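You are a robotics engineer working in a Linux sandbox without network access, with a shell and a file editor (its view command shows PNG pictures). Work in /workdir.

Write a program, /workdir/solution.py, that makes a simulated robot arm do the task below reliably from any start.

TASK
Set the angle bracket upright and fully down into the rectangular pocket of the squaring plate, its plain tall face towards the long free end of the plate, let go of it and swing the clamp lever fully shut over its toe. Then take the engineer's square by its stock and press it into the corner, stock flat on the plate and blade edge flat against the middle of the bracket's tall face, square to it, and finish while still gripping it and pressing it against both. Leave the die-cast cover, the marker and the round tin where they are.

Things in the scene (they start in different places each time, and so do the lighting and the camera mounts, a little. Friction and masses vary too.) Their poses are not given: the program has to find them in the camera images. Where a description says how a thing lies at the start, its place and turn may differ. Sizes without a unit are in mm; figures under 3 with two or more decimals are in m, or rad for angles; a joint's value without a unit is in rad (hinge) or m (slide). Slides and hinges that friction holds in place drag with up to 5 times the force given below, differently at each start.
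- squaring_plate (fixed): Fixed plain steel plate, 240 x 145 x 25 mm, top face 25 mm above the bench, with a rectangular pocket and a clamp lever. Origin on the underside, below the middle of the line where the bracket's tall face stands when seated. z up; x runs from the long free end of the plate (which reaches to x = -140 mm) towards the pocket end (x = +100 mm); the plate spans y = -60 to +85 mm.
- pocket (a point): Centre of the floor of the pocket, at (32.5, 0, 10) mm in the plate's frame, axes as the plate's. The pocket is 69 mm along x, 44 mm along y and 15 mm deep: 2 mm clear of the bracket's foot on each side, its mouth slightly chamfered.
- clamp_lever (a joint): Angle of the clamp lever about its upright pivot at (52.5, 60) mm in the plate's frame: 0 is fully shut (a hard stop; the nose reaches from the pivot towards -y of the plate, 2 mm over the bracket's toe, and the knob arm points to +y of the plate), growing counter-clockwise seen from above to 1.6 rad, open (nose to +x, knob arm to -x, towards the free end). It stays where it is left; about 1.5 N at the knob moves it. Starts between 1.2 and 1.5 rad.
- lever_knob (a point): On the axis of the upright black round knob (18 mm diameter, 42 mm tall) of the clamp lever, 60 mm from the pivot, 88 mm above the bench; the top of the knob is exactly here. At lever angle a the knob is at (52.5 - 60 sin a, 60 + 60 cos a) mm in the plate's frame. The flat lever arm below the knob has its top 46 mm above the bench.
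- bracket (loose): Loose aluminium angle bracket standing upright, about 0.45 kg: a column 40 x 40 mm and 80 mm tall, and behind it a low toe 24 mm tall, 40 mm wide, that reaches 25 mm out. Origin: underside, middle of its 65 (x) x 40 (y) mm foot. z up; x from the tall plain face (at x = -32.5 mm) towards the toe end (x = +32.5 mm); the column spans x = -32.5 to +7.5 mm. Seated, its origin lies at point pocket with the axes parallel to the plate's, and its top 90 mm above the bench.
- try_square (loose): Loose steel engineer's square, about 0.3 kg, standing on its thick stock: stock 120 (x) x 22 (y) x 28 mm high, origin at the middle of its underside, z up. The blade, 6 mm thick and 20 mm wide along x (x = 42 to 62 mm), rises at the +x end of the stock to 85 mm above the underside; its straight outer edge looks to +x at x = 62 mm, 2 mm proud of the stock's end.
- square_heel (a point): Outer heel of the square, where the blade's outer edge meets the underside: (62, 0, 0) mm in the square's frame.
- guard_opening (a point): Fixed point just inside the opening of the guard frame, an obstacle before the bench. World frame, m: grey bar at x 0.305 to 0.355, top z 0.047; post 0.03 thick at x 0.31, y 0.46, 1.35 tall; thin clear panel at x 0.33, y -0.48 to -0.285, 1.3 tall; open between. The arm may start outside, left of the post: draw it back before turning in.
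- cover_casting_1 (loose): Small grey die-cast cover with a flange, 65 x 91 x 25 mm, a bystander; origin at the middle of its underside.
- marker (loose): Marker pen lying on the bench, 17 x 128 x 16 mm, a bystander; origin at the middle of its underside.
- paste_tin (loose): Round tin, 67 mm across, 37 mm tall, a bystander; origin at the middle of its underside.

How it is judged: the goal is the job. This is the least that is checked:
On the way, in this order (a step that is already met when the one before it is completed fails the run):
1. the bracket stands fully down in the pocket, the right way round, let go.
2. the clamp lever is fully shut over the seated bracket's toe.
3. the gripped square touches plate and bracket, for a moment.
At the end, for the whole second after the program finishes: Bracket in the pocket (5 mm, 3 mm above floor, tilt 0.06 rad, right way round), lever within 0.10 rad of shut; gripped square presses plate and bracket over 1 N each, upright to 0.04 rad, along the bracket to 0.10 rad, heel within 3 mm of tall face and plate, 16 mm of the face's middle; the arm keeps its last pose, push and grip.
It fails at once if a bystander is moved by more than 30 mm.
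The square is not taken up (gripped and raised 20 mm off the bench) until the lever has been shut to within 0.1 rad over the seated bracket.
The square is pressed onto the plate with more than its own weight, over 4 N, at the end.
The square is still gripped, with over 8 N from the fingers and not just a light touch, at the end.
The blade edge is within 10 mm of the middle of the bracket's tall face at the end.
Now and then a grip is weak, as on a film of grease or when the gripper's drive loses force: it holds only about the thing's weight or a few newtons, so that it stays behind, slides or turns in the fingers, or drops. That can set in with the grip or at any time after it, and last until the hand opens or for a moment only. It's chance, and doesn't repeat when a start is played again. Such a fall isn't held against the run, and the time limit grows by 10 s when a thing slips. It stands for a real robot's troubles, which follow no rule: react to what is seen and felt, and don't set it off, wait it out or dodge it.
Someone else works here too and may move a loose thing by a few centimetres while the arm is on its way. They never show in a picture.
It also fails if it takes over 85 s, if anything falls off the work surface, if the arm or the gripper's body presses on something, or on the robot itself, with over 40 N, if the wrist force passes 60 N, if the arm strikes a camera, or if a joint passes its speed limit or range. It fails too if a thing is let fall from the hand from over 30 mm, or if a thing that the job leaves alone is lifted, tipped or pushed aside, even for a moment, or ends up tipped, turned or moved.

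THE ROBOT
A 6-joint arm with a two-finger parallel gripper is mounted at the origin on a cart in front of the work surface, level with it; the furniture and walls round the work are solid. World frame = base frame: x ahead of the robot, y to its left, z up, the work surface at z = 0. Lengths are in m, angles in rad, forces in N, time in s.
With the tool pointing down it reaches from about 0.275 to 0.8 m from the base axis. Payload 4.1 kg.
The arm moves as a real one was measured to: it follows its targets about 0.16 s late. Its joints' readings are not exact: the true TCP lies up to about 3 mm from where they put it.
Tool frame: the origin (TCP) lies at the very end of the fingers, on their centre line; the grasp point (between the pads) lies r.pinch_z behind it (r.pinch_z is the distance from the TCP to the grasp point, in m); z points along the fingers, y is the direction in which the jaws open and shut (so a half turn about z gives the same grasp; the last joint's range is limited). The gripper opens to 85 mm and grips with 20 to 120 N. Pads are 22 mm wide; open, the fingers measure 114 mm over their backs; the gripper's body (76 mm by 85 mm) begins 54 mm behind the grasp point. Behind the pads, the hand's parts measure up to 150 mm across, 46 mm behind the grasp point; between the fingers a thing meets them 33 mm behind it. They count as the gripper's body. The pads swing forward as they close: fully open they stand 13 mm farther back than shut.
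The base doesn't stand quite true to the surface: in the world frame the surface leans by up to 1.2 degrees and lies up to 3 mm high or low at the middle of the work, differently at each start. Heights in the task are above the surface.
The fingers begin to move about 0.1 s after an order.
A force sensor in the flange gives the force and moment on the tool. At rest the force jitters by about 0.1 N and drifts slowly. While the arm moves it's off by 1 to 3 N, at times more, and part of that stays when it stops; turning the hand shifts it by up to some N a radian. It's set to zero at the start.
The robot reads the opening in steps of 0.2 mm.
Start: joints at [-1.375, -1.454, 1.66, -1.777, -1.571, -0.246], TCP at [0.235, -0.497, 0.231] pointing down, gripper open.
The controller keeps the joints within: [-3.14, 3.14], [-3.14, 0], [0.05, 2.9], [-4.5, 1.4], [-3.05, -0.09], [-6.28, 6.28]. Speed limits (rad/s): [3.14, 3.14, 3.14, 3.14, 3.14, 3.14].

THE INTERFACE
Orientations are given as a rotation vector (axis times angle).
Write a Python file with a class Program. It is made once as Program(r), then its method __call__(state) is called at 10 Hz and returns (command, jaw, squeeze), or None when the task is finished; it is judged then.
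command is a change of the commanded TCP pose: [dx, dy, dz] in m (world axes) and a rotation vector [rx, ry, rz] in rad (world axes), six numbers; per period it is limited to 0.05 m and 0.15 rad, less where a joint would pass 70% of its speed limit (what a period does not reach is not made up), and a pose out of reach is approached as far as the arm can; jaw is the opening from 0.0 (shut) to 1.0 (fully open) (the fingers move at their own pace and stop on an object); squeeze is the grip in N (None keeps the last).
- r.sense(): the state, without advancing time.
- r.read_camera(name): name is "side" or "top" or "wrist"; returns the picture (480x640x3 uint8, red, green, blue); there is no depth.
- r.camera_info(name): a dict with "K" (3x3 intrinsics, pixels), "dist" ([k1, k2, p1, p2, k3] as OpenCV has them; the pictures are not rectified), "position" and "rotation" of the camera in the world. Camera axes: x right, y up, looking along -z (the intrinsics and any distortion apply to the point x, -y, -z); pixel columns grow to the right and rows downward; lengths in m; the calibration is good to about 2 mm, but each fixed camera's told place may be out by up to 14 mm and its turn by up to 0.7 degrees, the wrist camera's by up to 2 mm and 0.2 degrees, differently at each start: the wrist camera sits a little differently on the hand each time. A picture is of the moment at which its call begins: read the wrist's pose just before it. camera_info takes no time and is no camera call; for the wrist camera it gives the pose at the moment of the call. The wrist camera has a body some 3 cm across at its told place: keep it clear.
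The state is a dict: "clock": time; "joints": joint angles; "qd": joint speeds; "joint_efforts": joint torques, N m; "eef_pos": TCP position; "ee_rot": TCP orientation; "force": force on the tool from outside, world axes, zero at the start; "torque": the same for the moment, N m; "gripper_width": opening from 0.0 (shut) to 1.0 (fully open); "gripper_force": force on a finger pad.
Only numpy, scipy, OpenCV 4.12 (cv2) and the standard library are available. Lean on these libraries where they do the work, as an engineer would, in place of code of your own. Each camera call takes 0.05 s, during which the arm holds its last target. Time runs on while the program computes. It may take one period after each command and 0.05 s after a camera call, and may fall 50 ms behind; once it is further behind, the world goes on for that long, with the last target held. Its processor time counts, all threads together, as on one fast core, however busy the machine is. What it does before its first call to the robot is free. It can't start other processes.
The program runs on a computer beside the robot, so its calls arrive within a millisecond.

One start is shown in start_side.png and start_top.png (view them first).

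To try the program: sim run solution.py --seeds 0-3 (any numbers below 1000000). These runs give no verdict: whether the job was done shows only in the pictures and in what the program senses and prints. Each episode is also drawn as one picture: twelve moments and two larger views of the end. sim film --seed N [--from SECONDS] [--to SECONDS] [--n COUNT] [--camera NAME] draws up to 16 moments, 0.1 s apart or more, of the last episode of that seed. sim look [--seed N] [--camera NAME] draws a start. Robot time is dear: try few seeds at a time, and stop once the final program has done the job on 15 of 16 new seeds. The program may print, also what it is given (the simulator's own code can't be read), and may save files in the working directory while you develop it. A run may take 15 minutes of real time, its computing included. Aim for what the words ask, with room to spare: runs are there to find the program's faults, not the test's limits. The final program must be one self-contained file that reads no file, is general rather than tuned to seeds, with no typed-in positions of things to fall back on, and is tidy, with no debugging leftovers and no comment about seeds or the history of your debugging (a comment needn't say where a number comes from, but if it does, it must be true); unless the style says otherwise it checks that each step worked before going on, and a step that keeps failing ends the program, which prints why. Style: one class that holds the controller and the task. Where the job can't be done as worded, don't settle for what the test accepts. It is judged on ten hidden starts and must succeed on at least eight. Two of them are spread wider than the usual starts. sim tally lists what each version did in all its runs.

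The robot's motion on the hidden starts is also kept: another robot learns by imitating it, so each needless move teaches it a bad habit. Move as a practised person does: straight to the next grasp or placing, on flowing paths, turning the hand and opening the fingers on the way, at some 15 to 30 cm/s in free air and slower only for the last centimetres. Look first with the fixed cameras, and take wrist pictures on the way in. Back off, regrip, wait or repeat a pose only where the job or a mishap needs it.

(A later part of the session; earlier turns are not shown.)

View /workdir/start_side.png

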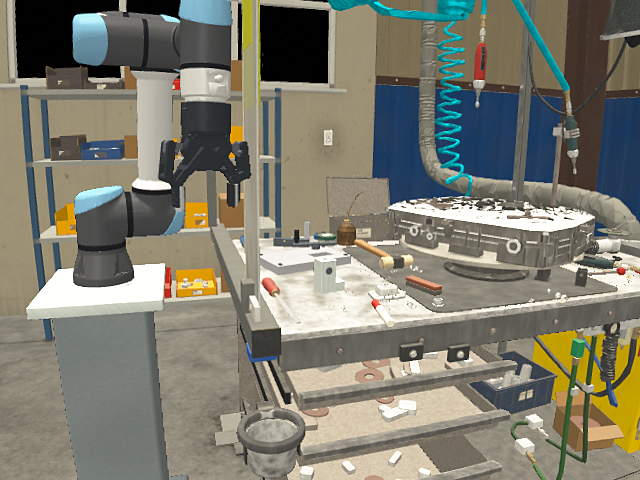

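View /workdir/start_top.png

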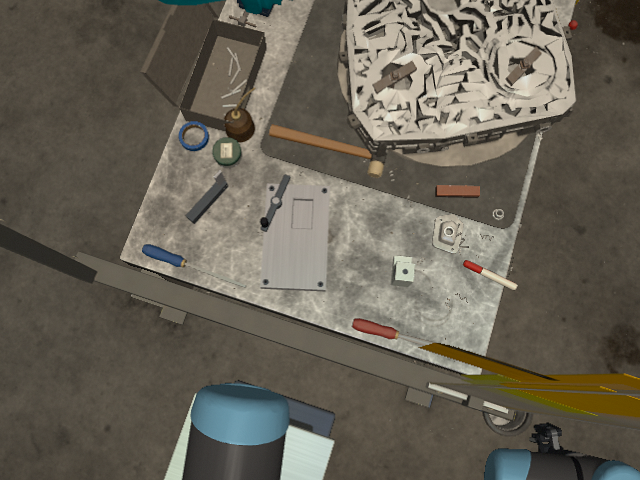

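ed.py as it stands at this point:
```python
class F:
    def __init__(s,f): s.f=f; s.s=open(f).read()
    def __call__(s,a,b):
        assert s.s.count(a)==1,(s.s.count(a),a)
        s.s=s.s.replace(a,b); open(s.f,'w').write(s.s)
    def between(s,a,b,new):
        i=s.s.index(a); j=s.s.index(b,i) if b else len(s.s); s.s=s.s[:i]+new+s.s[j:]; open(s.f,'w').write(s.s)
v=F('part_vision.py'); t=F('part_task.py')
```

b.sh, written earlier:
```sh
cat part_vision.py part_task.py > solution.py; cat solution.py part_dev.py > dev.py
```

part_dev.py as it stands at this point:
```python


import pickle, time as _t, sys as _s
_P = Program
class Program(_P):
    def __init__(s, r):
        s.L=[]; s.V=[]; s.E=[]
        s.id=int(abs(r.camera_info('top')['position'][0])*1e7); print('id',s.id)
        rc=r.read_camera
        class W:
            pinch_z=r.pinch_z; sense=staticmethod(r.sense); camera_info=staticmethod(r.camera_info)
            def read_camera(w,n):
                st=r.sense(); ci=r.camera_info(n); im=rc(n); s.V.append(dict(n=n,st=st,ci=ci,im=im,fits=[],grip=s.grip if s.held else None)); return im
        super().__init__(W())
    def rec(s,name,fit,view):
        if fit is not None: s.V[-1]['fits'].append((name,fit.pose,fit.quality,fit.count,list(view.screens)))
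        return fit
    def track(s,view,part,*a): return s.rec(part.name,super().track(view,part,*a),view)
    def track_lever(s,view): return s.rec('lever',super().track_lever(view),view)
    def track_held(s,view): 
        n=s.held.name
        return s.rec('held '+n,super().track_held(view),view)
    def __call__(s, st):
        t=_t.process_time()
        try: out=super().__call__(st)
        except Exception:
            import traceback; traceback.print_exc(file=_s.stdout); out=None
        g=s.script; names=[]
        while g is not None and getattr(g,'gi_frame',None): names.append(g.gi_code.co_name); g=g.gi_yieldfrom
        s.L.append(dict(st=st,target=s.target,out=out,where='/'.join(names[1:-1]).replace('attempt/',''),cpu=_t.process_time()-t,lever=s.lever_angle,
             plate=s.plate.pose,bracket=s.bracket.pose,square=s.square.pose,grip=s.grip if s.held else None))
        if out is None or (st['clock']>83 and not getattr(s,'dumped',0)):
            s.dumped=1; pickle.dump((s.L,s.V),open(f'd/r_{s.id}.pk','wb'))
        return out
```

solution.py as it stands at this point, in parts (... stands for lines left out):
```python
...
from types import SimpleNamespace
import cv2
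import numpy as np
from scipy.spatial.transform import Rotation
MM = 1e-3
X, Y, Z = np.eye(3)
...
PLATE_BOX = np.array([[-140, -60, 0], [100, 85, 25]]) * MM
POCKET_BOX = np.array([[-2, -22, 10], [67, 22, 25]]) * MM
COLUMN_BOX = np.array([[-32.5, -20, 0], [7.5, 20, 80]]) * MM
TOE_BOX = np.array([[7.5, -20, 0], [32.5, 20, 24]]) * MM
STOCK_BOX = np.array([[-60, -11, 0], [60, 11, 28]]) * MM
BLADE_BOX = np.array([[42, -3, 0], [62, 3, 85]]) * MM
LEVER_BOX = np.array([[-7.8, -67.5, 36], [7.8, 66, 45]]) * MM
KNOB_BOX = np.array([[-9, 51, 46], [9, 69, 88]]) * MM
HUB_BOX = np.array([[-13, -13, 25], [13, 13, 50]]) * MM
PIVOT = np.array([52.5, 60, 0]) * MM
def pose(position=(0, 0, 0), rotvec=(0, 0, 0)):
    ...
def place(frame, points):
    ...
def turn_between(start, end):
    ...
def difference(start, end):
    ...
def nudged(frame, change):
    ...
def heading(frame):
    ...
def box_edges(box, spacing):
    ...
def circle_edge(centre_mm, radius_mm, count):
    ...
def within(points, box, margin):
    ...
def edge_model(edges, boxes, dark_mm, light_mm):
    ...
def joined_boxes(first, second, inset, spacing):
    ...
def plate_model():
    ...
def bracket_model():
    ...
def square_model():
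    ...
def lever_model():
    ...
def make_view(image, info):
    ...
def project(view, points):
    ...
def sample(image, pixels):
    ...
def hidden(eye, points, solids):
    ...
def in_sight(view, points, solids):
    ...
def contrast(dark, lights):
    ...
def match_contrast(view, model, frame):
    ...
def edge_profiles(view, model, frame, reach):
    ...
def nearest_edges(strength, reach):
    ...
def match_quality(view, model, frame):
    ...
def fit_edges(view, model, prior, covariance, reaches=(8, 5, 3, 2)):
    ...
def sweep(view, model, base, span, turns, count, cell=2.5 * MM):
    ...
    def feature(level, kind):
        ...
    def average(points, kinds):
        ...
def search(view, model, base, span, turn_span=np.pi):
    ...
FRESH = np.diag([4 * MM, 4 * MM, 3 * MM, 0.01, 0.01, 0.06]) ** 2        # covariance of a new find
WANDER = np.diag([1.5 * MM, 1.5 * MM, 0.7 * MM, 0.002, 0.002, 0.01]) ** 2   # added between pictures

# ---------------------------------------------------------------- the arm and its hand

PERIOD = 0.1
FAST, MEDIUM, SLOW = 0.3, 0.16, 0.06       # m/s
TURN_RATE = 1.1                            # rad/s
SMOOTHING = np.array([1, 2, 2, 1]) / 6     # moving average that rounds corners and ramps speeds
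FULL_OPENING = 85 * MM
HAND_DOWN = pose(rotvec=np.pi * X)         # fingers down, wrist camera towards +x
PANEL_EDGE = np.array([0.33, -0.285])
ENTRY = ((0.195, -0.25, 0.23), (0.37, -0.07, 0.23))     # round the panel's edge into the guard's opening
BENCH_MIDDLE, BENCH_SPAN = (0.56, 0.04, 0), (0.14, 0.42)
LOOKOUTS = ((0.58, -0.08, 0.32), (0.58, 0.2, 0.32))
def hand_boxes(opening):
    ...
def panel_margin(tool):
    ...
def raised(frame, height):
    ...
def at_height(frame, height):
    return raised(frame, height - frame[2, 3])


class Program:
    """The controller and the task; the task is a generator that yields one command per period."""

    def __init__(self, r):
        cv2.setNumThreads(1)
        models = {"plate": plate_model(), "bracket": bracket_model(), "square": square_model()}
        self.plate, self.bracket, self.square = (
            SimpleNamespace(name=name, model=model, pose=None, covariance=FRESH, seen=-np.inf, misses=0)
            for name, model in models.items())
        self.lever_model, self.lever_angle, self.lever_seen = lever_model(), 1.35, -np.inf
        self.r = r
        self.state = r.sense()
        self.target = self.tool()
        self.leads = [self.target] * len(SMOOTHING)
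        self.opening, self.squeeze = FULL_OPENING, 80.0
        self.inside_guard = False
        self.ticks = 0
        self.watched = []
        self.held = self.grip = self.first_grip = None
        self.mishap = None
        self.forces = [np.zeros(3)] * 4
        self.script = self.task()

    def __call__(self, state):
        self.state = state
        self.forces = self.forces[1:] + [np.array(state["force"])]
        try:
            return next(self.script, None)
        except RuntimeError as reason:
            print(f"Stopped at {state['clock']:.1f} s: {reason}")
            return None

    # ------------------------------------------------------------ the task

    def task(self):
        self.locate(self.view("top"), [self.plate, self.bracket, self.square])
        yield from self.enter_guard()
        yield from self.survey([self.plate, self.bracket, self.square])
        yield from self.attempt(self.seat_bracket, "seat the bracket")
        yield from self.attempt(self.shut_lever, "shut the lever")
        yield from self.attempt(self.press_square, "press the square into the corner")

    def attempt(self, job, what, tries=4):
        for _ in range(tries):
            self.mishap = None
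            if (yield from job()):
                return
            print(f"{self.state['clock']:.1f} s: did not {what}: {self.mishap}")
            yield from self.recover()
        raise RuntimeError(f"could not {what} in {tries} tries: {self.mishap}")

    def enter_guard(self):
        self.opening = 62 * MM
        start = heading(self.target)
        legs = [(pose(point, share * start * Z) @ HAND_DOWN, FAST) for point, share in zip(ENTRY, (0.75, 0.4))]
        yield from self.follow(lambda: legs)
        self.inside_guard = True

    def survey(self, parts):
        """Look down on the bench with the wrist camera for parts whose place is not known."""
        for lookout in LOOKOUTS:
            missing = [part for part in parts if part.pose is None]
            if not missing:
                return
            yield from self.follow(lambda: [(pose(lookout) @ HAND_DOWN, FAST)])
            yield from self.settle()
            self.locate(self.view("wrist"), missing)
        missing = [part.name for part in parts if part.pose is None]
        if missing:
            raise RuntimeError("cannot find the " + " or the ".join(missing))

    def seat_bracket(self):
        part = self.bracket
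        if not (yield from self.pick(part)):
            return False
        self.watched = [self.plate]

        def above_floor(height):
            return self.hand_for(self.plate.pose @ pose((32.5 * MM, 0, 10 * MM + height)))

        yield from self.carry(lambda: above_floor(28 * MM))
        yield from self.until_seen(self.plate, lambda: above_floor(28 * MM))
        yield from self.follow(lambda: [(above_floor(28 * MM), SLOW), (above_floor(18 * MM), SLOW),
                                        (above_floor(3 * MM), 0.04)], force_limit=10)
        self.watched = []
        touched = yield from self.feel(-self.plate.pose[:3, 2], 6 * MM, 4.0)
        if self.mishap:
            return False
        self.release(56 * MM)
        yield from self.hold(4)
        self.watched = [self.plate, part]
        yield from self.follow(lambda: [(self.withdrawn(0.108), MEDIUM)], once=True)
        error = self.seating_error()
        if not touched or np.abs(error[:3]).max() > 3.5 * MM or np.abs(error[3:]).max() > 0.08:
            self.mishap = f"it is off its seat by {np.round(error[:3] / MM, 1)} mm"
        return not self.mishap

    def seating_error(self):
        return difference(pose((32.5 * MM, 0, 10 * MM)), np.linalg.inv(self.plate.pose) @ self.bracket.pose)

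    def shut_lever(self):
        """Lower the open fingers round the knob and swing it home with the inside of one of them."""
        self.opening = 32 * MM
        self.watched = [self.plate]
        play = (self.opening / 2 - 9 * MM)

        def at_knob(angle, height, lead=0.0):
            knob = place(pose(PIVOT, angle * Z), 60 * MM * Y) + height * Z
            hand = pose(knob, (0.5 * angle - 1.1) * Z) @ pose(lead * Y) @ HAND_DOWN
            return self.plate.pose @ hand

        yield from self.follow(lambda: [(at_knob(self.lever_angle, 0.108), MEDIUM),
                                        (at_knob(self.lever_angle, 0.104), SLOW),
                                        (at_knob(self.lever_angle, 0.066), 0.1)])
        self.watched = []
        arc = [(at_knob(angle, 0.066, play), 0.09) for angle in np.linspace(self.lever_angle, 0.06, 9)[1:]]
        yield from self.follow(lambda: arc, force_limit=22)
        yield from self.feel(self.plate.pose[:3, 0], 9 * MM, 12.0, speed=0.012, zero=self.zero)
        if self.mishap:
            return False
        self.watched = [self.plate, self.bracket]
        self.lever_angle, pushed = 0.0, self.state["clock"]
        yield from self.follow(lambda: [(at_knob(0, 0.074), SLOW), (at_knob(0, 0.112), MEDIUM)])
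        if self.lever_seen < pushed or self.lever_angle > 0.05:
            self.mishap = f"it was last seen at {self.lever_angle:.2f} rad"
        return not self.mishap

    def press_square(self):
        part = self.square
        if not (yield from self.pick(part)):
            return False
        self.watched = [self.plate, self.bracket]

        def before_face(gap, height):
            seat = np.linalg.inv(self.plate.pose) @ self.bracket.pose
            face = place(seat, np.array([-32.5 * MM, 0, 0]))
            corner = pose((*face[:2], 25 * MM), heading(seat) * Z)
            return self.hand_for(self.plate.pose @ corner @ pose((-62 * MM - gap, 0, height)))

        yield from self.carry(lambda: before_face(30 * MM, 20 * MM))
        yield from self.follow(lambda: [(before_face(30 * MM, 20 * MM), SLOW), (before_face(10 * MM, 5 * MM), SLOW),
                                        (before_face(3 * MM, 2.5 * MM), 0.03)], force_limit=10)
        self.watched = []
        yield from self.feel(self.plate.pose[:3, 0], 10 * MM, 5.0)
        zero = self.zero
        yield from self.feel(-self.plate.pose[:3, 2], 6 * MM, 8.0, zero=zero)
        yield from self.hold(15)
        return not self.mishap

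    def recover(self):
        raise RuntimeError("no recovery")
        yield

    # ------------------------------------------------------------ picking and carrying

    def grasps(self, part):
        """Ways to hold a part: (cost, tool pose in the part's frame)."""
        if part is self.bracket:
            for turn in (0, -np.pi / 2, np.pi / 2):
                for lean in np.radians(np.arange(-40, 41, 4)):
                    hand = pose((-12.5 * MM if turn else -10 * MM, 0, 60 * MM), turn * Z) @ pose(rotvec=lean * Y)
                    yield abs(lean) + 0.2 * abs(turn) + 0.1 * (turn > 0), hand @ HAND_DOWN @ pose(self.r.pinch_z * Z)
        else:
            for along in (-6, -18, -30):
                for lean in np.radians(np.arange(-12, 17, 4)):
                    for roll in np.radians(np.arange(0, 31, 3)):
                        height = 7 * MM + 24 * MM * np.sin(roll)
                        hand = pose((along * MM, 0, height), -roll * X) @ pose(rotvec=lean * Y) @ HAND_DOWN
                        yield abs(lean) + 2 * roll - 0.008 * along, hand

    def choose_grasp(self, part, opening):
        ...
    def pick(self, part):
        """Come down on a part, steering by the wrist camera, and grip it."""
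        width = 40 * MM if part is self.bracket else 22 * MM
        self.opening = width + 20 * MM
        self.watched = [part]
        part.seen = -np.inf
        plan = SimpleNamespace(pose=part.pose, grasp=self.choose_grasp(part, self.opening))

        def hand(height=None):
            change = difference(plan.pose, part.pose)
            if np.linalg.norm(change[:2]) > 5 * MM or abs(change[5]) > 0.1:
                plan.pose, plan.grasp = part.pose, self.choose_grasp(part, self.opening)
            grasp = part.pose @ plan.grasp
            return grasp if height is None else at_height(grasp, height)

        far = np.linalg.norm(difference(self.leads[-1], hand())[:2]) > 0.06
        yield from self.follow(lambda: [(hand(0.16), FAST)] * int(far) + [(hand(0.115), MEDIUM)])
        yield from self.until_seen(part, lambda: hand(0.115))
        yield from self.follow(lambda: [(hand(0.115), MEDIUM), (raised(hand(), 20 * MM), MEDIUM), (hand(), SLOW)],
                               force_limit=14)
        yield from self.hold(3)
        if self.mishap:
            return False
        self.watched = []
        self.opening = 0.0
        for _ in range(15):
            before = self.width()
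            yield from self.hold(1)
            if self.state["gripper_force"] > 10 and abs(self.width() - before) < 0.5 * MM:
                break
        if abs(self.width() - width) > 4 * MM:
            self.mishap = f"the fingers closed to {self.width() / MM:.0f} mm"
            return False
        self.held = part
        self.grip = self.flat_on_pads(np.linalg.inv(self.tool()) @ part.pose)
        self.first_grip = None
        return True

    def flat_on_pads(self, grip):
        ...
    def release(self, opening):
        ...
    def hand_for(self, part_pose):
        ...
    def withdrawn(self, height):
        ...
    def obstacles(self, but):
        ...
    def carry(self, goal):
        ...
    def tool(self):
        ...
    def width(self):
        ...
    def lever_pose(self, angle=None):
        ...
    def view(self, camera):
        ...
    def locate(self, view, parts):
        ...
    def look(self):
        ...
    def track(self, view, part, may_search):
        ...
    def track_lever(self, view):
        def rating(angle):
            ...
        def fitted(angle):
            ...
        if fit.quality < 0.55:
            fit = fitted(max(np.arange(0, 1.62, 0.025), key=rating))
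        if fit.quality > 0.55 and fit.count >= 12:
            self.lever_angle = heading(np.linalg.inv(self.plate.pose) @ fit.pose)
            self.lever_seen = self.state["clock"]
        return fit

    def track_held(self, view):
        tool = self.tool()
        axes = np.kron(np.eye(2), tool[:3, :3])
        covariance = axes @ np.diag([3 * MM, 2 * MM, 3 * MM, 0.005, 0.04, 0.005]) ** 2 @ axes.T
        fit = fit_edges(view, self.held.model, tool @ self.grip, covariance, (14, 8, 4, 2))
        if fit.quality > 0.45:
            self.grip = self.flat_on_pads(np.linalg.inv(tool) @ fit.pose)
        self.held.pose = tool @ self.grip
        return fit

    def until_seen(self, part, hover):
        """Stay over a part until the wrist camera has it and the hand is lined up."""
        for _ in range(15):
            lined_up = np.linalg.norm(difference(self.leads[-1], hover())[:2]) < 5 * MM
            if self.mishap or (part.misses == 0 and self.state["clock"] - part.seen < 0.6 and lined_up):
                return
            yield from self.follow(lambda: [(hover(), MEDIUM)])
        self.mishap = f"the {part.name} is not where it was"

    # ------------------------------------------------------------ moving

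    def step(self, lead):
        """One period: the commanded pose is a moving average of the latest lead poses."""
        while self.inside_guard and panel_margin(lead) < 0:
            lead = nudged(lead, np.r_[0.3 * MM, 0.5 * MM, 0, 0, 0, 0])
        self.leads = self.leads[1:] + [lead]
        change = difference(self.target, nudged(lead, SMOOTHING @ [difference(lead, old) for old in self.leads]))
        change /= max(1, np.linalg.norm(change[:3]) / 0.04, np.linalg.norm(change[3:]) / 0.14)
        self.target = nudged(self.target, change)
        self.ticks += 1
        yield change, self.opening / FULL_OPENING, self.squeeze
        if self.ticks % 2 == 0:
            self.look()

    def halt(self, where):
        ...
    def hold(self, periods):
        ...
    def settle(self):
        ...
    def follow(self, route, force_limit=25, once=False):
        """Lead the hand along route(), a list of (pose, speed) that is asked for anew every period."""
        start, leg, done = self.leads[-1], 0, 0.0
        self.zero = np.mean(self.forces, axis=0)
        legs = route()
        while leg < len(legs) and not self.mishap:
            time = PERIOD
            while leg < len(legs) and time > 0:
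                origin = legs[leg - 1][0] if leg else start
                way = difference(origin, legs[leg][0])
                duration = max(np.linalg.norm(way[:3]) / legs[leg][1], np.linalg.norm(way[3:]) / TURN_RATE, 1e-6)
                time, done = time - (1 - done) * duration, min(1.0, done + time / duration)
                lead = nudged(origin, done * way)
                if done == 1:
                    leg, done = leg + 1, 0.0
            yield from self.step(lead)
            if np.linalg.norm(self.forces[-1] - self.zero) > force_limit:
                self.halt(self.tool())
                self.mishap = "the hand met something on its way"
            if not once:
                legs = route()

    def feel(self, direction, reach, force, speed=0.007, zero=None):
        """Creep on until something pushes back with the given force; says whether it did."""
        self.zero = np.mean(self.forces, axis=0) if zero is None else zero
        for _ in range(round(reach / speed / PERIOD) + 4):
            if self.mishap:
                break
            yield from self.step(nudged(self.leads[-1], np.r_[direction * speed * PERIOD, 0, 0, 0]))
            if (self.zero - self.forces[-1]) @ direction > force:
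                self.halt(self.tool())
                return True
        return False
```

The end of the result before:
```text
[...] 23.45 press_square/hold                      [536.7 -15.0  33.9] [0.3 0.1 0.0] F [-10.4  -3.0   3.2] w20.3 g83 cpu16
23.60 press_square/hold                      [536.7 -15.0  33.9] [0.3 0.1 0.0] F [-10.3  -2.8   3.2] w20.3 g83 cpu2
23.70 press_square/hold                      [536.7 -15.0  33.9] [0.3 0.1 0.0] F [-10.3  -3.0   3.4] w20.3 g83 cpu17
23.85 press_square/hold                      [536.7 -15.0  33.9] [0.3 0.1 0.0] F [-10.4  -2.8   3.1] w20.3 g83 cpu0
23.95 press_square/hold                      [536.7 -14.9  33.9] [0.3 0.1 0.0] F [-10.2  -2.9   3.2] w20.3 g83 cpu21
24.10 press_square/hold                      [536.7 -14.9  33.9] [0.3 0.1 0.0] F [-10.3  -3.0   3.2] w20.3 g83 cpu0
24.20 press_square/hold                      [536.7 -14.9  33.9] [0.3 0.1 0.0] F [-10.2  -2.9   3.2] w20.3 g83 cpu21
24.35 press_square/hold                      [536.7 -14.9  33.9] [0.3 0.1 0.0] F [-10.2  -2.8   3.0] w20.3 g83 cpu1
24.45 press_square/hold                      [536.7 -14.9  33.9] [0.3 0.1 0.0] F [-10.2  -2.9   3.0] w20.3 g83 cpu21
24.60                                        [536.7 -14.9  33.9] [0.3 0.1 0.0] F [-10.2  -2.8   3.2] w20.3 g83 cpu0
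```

```bash
cd /workdir; python3 an.py fits last 9 99 | grep -v lever | awk 'NR%2==0'; python3 an.py pics last 11 24 12
```

View /workdir/m.png

View /workdir/pics/film_30_0.png

```text
9.10 plate         q0.86 n64 [600.7  -0.4   1.7   0.8   0.1  12.4]
9.35 plate         q0.87 n65 [600.9  -0.5   1.8   0.8   0.1  12.5]
9.85 held bracket  q0.85 n70 [ 10.4  -1.0 -40.7   0.1   0.2   0.1]
10.75 plate         q0.86 n70 [600.8  -0.5   1.7   0.8   0.1  12.4]
11.00 plate         q0.86 n74 [600.7  -0.4   1.7   0.8   0.1  12.5]
11.25 plate         q0.86 n77 [600.5  -0.3   1.7   0.8   0.1  12.5]
11.75 plate         q0.76 n75 [599.7  -0.0   1.2   0.8   0.1  12.4]
12.25 plate         q0.73 n64 [599.3  -0.1   1.2   0.9   0.2  12.4]
14.75 plate         q0.81 n45 [599.1   1.7   1.5   0.9   0.1  12.4]
15.80 square        q0.86 n93 [ 607.2 -129.3   -0.1    0.5    0.4  -19.1]
16.30 square        q0.76 n113 [ 608.3 -129.4    0.6    0.7    0.4  -19.4]
16.80 square        q0.76 n93 [ 608.2 -129.8    0.1    0.7    0.5  -19.4]
17.30 square        q0.73 n85 [ 608.7 -130.2    0.6    0.8    0.5  -19.2]
18.20 held square   q0.67 n66 [ 6.4 -1.0 -7.0  0.0  0.1  0.0]
18.70 held square   q0.73 n66 [ 6.4 -0.9 -6.0  0.0  0.4  0.0]
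18.95 plate         q0.85 n34 [599.1   1.0   1.5   0.9   0.1  12.4]
19.20 plate         q0.72 n54 [599.5   0.9   1.6   1.0   0.1  12.4]
19.45 held square   q0.63 n66 [ 6.4 -1.0 -6.9 -0.0  0.2  0.1]
19.45 bracket       q0.82 n69 [632.4   7.4  11.7   1.1   0.4  12.9]
19.70 plate         q0.74 n40 [599.1  -0.9   1.7   1.0   0.1  12.4]
19.95 held square   q0.70 n66 [ 6.3 -1.0 -5.5  0.0  0.5 -0.0]
20.20 held square   q0.69 n66 [ 6.3 -1.0 -5.5  0.0  0.5 -0.0]
20.45 held square   q0.69 n66 [ 6.3 -1.0 -5.4  0.0  0.5 -0.0]
20.70 held square   q0.69 n66 [ 6.3 -0.9 -5.5  0.0  0.5 -0.0]
20.95 held square   q0.70 n66 [ 6.3 -1.0 -5.5  0.0  0.5 -0.0]
20.95 bracket       q0.77 n40 [632.5   5.6  11.0   1.0   0.3  13.3]
21.45 held square   q0.70 n66 [ 6.3 -1.0 -5.8  0.0  0.5  0.0]
21.95 held square   q0.67 n58 [ 6.0 -1.0 -5.2  0.0  0.9  0.0]
22.45 held square   q0.71 n66 [ 6.8 -1.0 -5.6  0.0  0.4  0.0]
22.95 held square   q0.73 n66 [ 6.6 -1.0 -5.5  0.0  0.4  0.0]
23.45 held square   q0.73 n66 [ 6.6 -1.0 -5.4  0.0  0.4  0.0]
23.95 held square   q0.73 n66 [ 6.6 -1.0 -5.4 -0.0  0.4  0.0]
24.45 held square   q0.73 n66 [ 6.6 -1.0 -5.4 -0.0  0.4  0.0]
```

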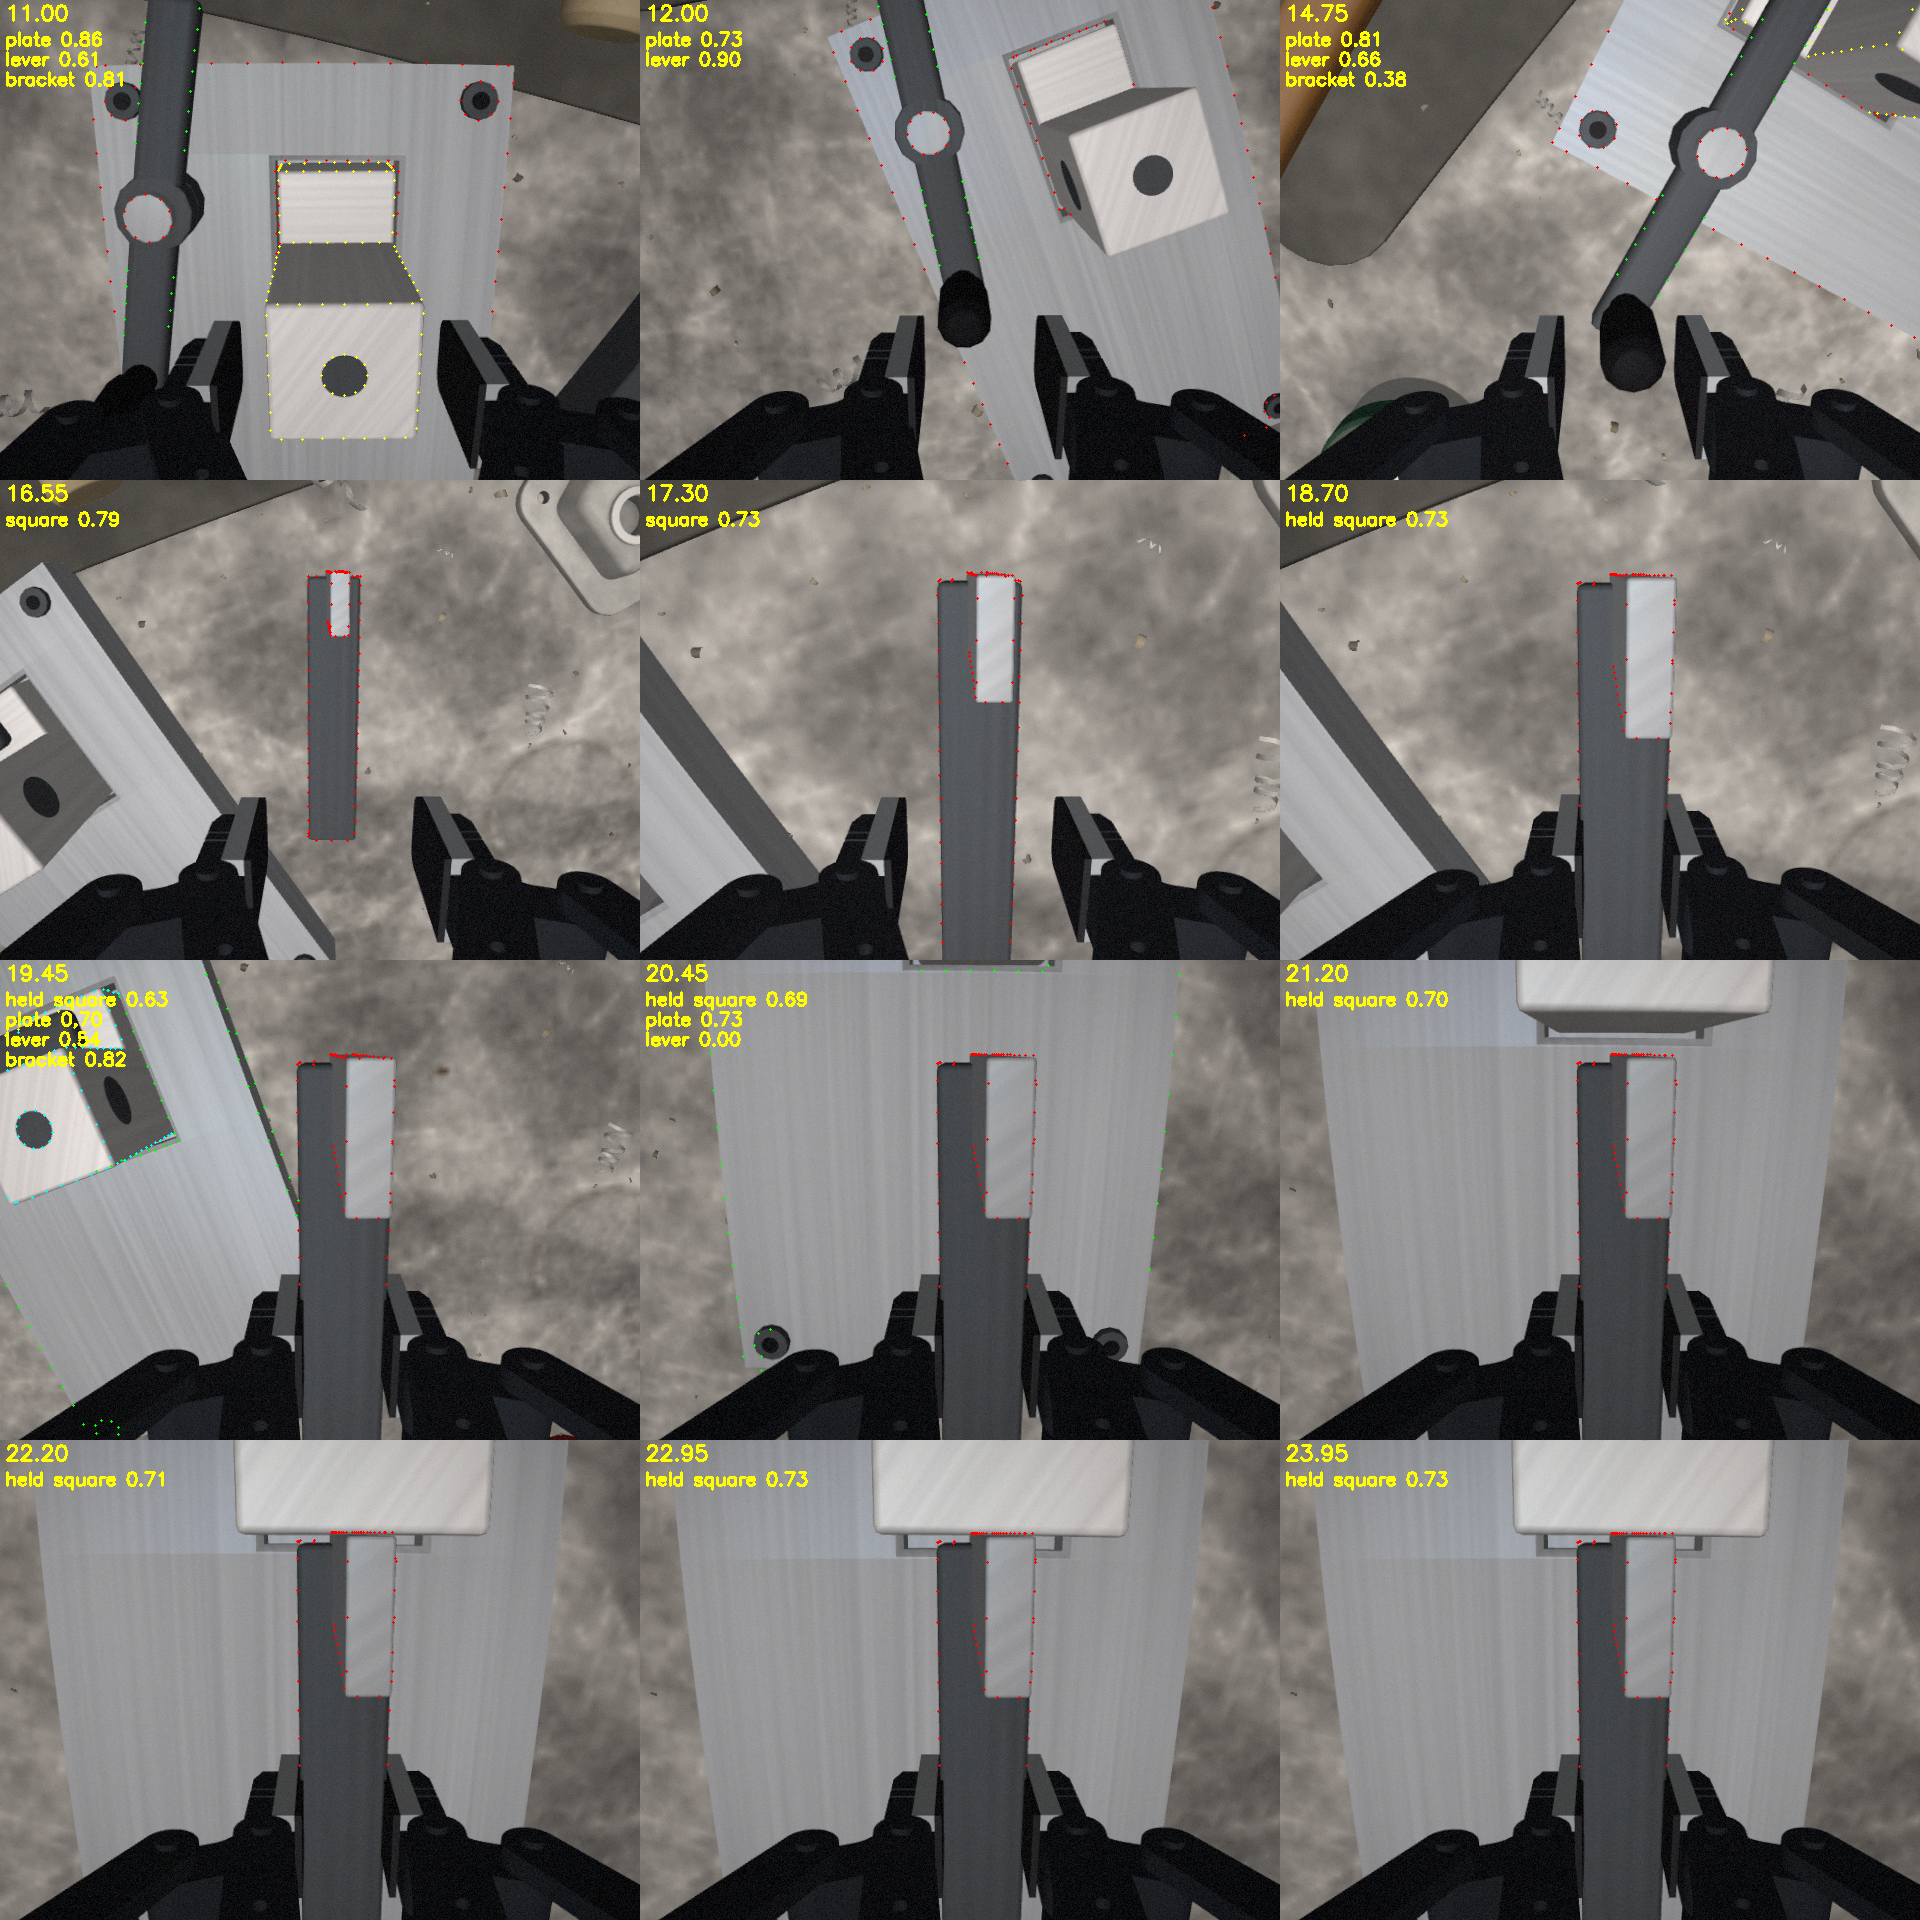

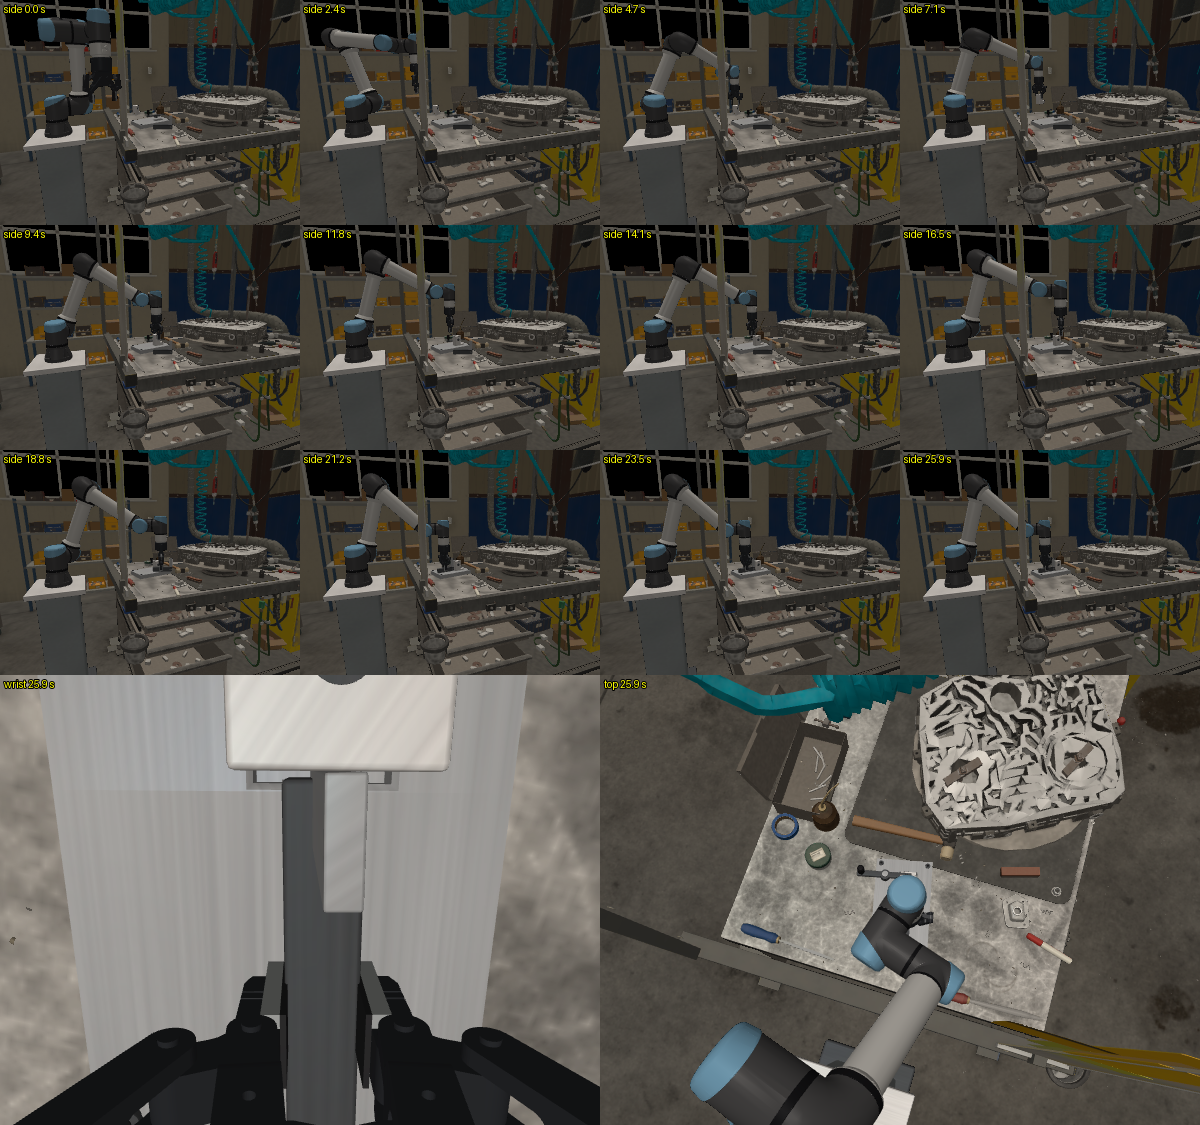

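```bash
cd /workdir; python3 - <<'E'
from ed import *
t("        self.held = self.grip = self.first_grip = None\n","        self.held = self.grip = self.hold_state = None\n")
t('''        yield from self.feel(self.plate.pose[:3, 0], 9 * MM, 12.0, speed=0.012, zero=self.zero)
        if self.mishap:
            return False
        self.watched = [self.plate, self.bracket]
        self.lever_angle, pushed = 0.0, self.state["clock"]
        yield from self.follow(lambda: [(at_knob(0, 0.074), SLOW), (at_knob(0, 0.112), MEDIUM)])
        if self.lever_seen < pushed or self.lever_angle > 0.05:
            self.mishap = f"it was last seen at {self.lever_angle:.2f} rad"
        return not self.mishap
''','''        yield from self.feel(self.plate.pose[:3, 0], 8 * MM, 7.0, speed=0.009)
        knob = place(np.linalg.inv(self.plate.pose) @ self.tool(), play * Y) - PIVOT
        angle = self.lever_angle = max(0.0, np.arctan2(-knob[0], knob[1]))
        self.watched = [self.plate]
        yield from self.follow(lambda: [(at_knob(angle, 0.074), SLOW), (at_knob(angle, 0.112), MEDIUM)])
        if self.lever_angle > 0.05:
            self.mishap = f"it stands at {self.lever_angle:.2f} rad"
        return not self.mishap
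''')
t.between("        yield from self.carry(lambda: before_face(30","    # ------------------------------------------------------------ picking",'''        yield from self.carry(lambda: before_face(22 * MM, 18 * MM))
        yield from self.follow(lambda: [(before_face(22 * MM, 18 * MM), SLOW), (before_face(8 * MM, 6 * MM), SLOW),
                                        (before_face(4 * MM, 2.5 * MM), 0.03)], force_limit=10)
        self.watched = []
        return (yield from self.press_into_corner())

    def press_into_corner(self):
        """Touch the plate, slide lightly up to the bracket, then bear down, all by the force felt."""
        ahead, down = self.plate.pose[:3, 0], -self.plate.pose[:3, 2]
        if not (yield from self.feel(down, 8 * MM, 2.5)):
            self.mishap = self.mishap or "the square did not meet the plate"
        start, zero, at_face, steady = self.leads[-1], self.zero, False, 0
        for _ in range(70):
            if self.mishap:
                return False
            push, press = np.array([ahead, down]) @ (zero - self.forces[-1])
            at_face = at_face or push > 7
            forward = np.clip((PUSH - push) * GIVE, -0.2 * MM, 0.2 * MM) if at_face else 0.6 * MM
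            downward = np.clip(((PRESS if at_face else 2) - press) * GIVE, -0.2 * MM, 0.2 * MM)
            self.halt(nudged(self.leads[-1], np.r_[forward * ahead + downward * down, 0, 0, 0]))
            yield from self.hold(1)
            steady = steady + 1 if abs(push - PUSH) < 3 and abs(press - PRESS) < 3 else 0
            if steady == 5:
                return not self.mishap
            travel = difference(start, self.leads[-1])[:3]
            if travel @ ahead > 12 * MM or travel @ down > 3 * MM:
                break
        self.mishap = "the square gave way in the fingers"
        return False

    def recover(self):
        """Put down whatever is still held, let go, draw back and find the part again."""
        self.mishap, self.watched = None, []
        yield from self.hold(3)
        part = self.held
        if part and self.width() > self.hold_state.width - 4 * MM:
            yield from self.feel(-Z, 0.12, 4.0, speed=0.02)
        if part:
            self.release(self.hold_state.width + 20 * MM)
        elif self.opening == 0:
            self.opening = 60 * MM
        yield from self.hold(3)
        self.mishap = None
        yield from self.follow(lambda: [(self.withdrawn(0.16), MEDIUM)], once=True, force_limit=40)

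''')
t("SMOOTHING = ","PUSH, PRESS = 10.0, 16.0                   # N, of the square on the bracket and on the plate\nGIVE = 0.007 * MM                          # move per period for each newton that is missing\nSMOOTHING = ")
t("for along in (-6, -18, -30):","for along in (4, -6, -18, -30):")
t("abs(lean) + 2 * roll - 0.008 * along","abs(lean) + 2 * roll - 0.016 * along")
t("        self.first_grip = None\n","        self.hold_state = SimpleNamespace(width=self.width(), taken=self.grip, seen=self.grip, slipped=False)\n")
t.between("    def track_held","    def until_seen",'''    def track_held(self, view):
        """Measure how the part sits in the fingers, and notice when it has slipped."""
        tool, hold = self.tool(), self.hold_state
        axes = np.kron(np.eye(2), tool[:3, :3])

        def fitted(grip, spread, reaches):
            fit = fit_edges(view, self.held.model, tool @ grip, axes @ np.diag(spread) ** 2 @ axes.T, reaches)
            fit.grip = self.flat_on_pads(np.linalg.inv(tool) @ fit.pose)
            return fit

        fit = fitted(hold.seen, [4 * MM, 2 * MM, 4 * MM, 0.005, 0.06, 0.005], (24, 14, 8, 4, 2))
        if fit.quality > 0.5:
            hold.seen = fit.grip
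            change = difference(hold.taken, hold.seen)
            hold.slipped |= np.linalg.norm(change[[0, 2]]) > 4 * MM or abs(change[4]) > 0.04
            if hold.slipped:
                self.grip = hold.seen
            else:
                self.grip = fitted(hold.taken, [MM, 2 * MM, 0.5 * MM, 0.005, 0.001, 0.005], (8, 4, 2)).grip
        self.held.pose = tool @ self.grip
        return fit

''')
t('''        if self.ticks % 2 == 0:
            self.look()
''','''        if self.held and self.width() < self.hold_state.width - 4 * MM and not self.mishap:
            self.mishap = f"the {self.held.name} slipped out of the fingers"
        if self.ticks % 2 == 0:
            self.look()
''')
t('''        self.zero = np.mean(self.forces, axis=0) if zero is None else zero
''','''        self.zero = np.mean(self.forces, axis=0)
''')
t(", zero=None","")
d=F('part_dev.py')
d("        if out is None or","""        h=s.hold_state
        if h and h.slipped and not getattr(h,'told',0): h.told=1; print('SLIP seen',round(st['clock'],2))
        if out is None:
            if s.square.pose is not None and s.held:
                I=np.linalg.inv(s.plate.pose); Q=I@s.tool()@h.seen
                print('END heel',(place(Q,62*MM*X)*1e3).round(1),'rot',Rotation.from_matrix(Q[:3,:3]).as_rotvec().round(3),'seat',(s.seating_error()[:3]*1e3).round(1),'lever',round(s.lever_angle,3),'F',(I[:3,:3]@(s.zero-st['force'])).round(1),'g',round(st['gripper_force']),'minmargin',round(min(panel_margin(pose(l['st']['eef_pos'],l['st']['ee_rot'])) for l in s.L if l['st']['eef_pos'][0]>.4),3))
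        if out is None or""")
E
sh b.sh; sim run dev.py --seeds 1-6
```

```text
seed 1: stopped at 26.32 s: the program stopped with an error, or used up its computing time (26.32 s, 0.37 s of it while the program computed)
  peaks (forces smoothed over 0.04 s; joint_speed as a share of its limit): {'wrist_N': 25.34, 'joint_speed': 0.46}
  printed:
    Traceback (most recent call last):
      File "/workdir/dev.py", line 872, in __call__
        s.dumped=1; pickle.dump((s.L,s.V),open(f'd/r_{s.id}.pk','wb'))
                    ~~~~~~~~~~~^^^^^^^^^^^^^^^^^^^^^^^^^^^^^^^^^^^^^^^
    OSError: [Errno 27] File too large
    id 3105201
    END heel [ 1.9  0.3 25.6] rot [-0.     0.012 -0.006] seat [ 0.4  0.2 -0.1] lever 0.002 F [ 12.    0.8 -14.5] g 83 minmargin 0.024
seed 2: stopped at 40.38 s: the program stopped with an error, or used up its computing time (40.38 s, 1.18 s of it while the program computed)
  peaks (forces smoothed over 0.04 s; joint_speed as a share of its limit): {'wrist_N': 35.99, 'joint_speed': 0.33}; upsets: ['bracket was moved 19 mm at 3.5 s']
  printed:
    Traceback (most recent call last):
      File "/workdir/dev.py", line 872, in __call__
        s.dumped=1; pickle.dump((s.L,s.V),open(f'd/r_{s.id}.pk','wb'))
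                    ~~~~~~~~~~~^^^^^^^^^^^^^^^^^^^^^^^^^^^^^^^^^^^^^^^
    OSError: [Errno 27] File too large
    id 2765182
    SLIP seen 23.68
    23.9 s: did not press the square into the corner: the square gave way in the fingers
    29.0 s: did not press the square into the corner: the square is not where it was
    34.0 s: did not press the square into the corner: the hand met something on its way
    SLIP seen 38.73
    39.0 s: did not press the square into the corner: the square slipped out of the fingers
    Stopped at 40.4 s: could not press the square into the corner in 4 tries: None
seed 3: stopped at 25.18 s: the program stopped with an error, or used up its computing time (25.18 s, 0.33 s of it while the program computed)
  peaks (forces smoothed over 0.04 s; joint_speed as a share of its limit): {'wrist_N': 28.47, 'joint_speed': 0.51}; upsets: ['bracket was moved 25 mm at 2.6 s']
  printed:
    Traceback (most recent call last):
      File "/workdir/dev.py", line 872, in __call__
        s.dumped=1; pickle.dump((s.L,s.V),open(f'd/r_{s.id}.pk','wb'))
                    ~~~~~~~~~~~^^^^^^^^^^^^^^^^^^^^^^^^^^^^^^^^^^^^^^^
    OSError: [Errno 27] File too large
    id 2683675
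    END heel [ 1.8 -0.  25.9] rot [-0.     0.015  0.   ] seat [-0.1 -0.  -1.3] lever 0.002 F [ 12.1  -0.8 -14.6] g 83 minmargin 0.032
seed 4: stopped at 26.57 s: the program stopped with an error, or used up its computing time (26.57 s, 0.47 s of it while the program computed)
  peaks (forces smoothed over 0.04 s; joint_speed as a share of its limit): {'wrist_N': 21.75, 'joint_speed': 0.32}
  printed:
    Traceback (most recent call last):
      File "/workdir/dev.py", line 872, in __call__
        s.dumped=1; pickle.dump((s.L,s.V),open(f'd/r_{s.id}.pk','wb'))
                    ~~~~~~~~~~~^^^^^^^^^^^^^^^^^^^^^^^^^^^^^^^^^^^^^^^
    OSError: [Errno 27] File too large
    id 3074582
    END heel [ 0.7 -0.  27.6] rot [-0.001  0.     0.002] seat [-1.4  0.2  0.3] lever 0.002 F [ 12.5   0.9 -14. ] g 74 minmargin 0.01
seed 5: stopped at 26.92 s: the program stopped with an error, or used up its computing time (26.92 s, 0.42 s of it while the program computed)
  peaks (forces smoothed over 0.04 s; joint_speed as a share of its limit): {'wrist_N': 23.9, 'joint_speed': 0.37}
  printed:
    Traceback (most recent call last):
      File "/workdir/dev.py", line 872, in __call__
        s.dumped=1; pickle.dump((s.L,s.V),open(f'd/r_{s.id}.pk','wb'))
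                    ~~~~~~~~~~~^^^^^^^^^^^^^^^^^^^^^^^^^^^^^^^^^^^^^^^
    OSError: [Errno 27] File too large
    id 2680513
    END heel [-1.2 -0.1 25.6] rot [-0.001  0.025  0.   ] seat [-2.1 -0.  -0.4] lever 0.002 F [ 12.2   1.8 -14.3] g 83 minmargin 0.085
seed 6: stopped at 31.20 s: the program stopped with an error, or used up its computing time (31.2 s, 2.0 s of it while the program computed)
  peaks (forces smoothed over 0.04 s; joint_speed as a share of its limit): {'wrist_N': 21.11, 'joint_speed': 0.34}
  printed:
    Traceback (most recent call last):
      File "/workdir/dev.py", line 872, in __call__
        s.dumped=1; pickle.dump((s.L,s.V),open(f'd/r_{s.id}.pk','wb'))
                    ~~~~~~~~~~~^^^^^^^^^^^^^^^^^^^^^^^^^^^^^^^^^^^^^^^
    OSError: [Errno 27] File too large
    id 2916192
    SLIP seen 17.52
    17.7 s: did not press the square into the corner: the square slipped out of the fingers
    22.3 s: did not press the square into the corner: the square is not where it was
    26.3 s: did not press the square into the corner: the square is not where it was
    30.3 s: did not press the square into the corner: the square is not where it was
    Stopped at 31.2 s: could not press the square into the corner in 4 tries: None
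seed 1 drawn, picture: /workdir/pics/film_36_1.png
seed 2 drawn, picture: /workdir/pics/film_36_2.png
seed 3 drawn, picture: /workdir/pics/film_36_3.png
seed 4 drawn, picture: /workdir/pics/film_36_4.png
seed 5 drawn, picture: /workdir/pics/film_36_5.png
seed 6 drawn, picture: /workdir/pics/film_36_6.png
6 run
```

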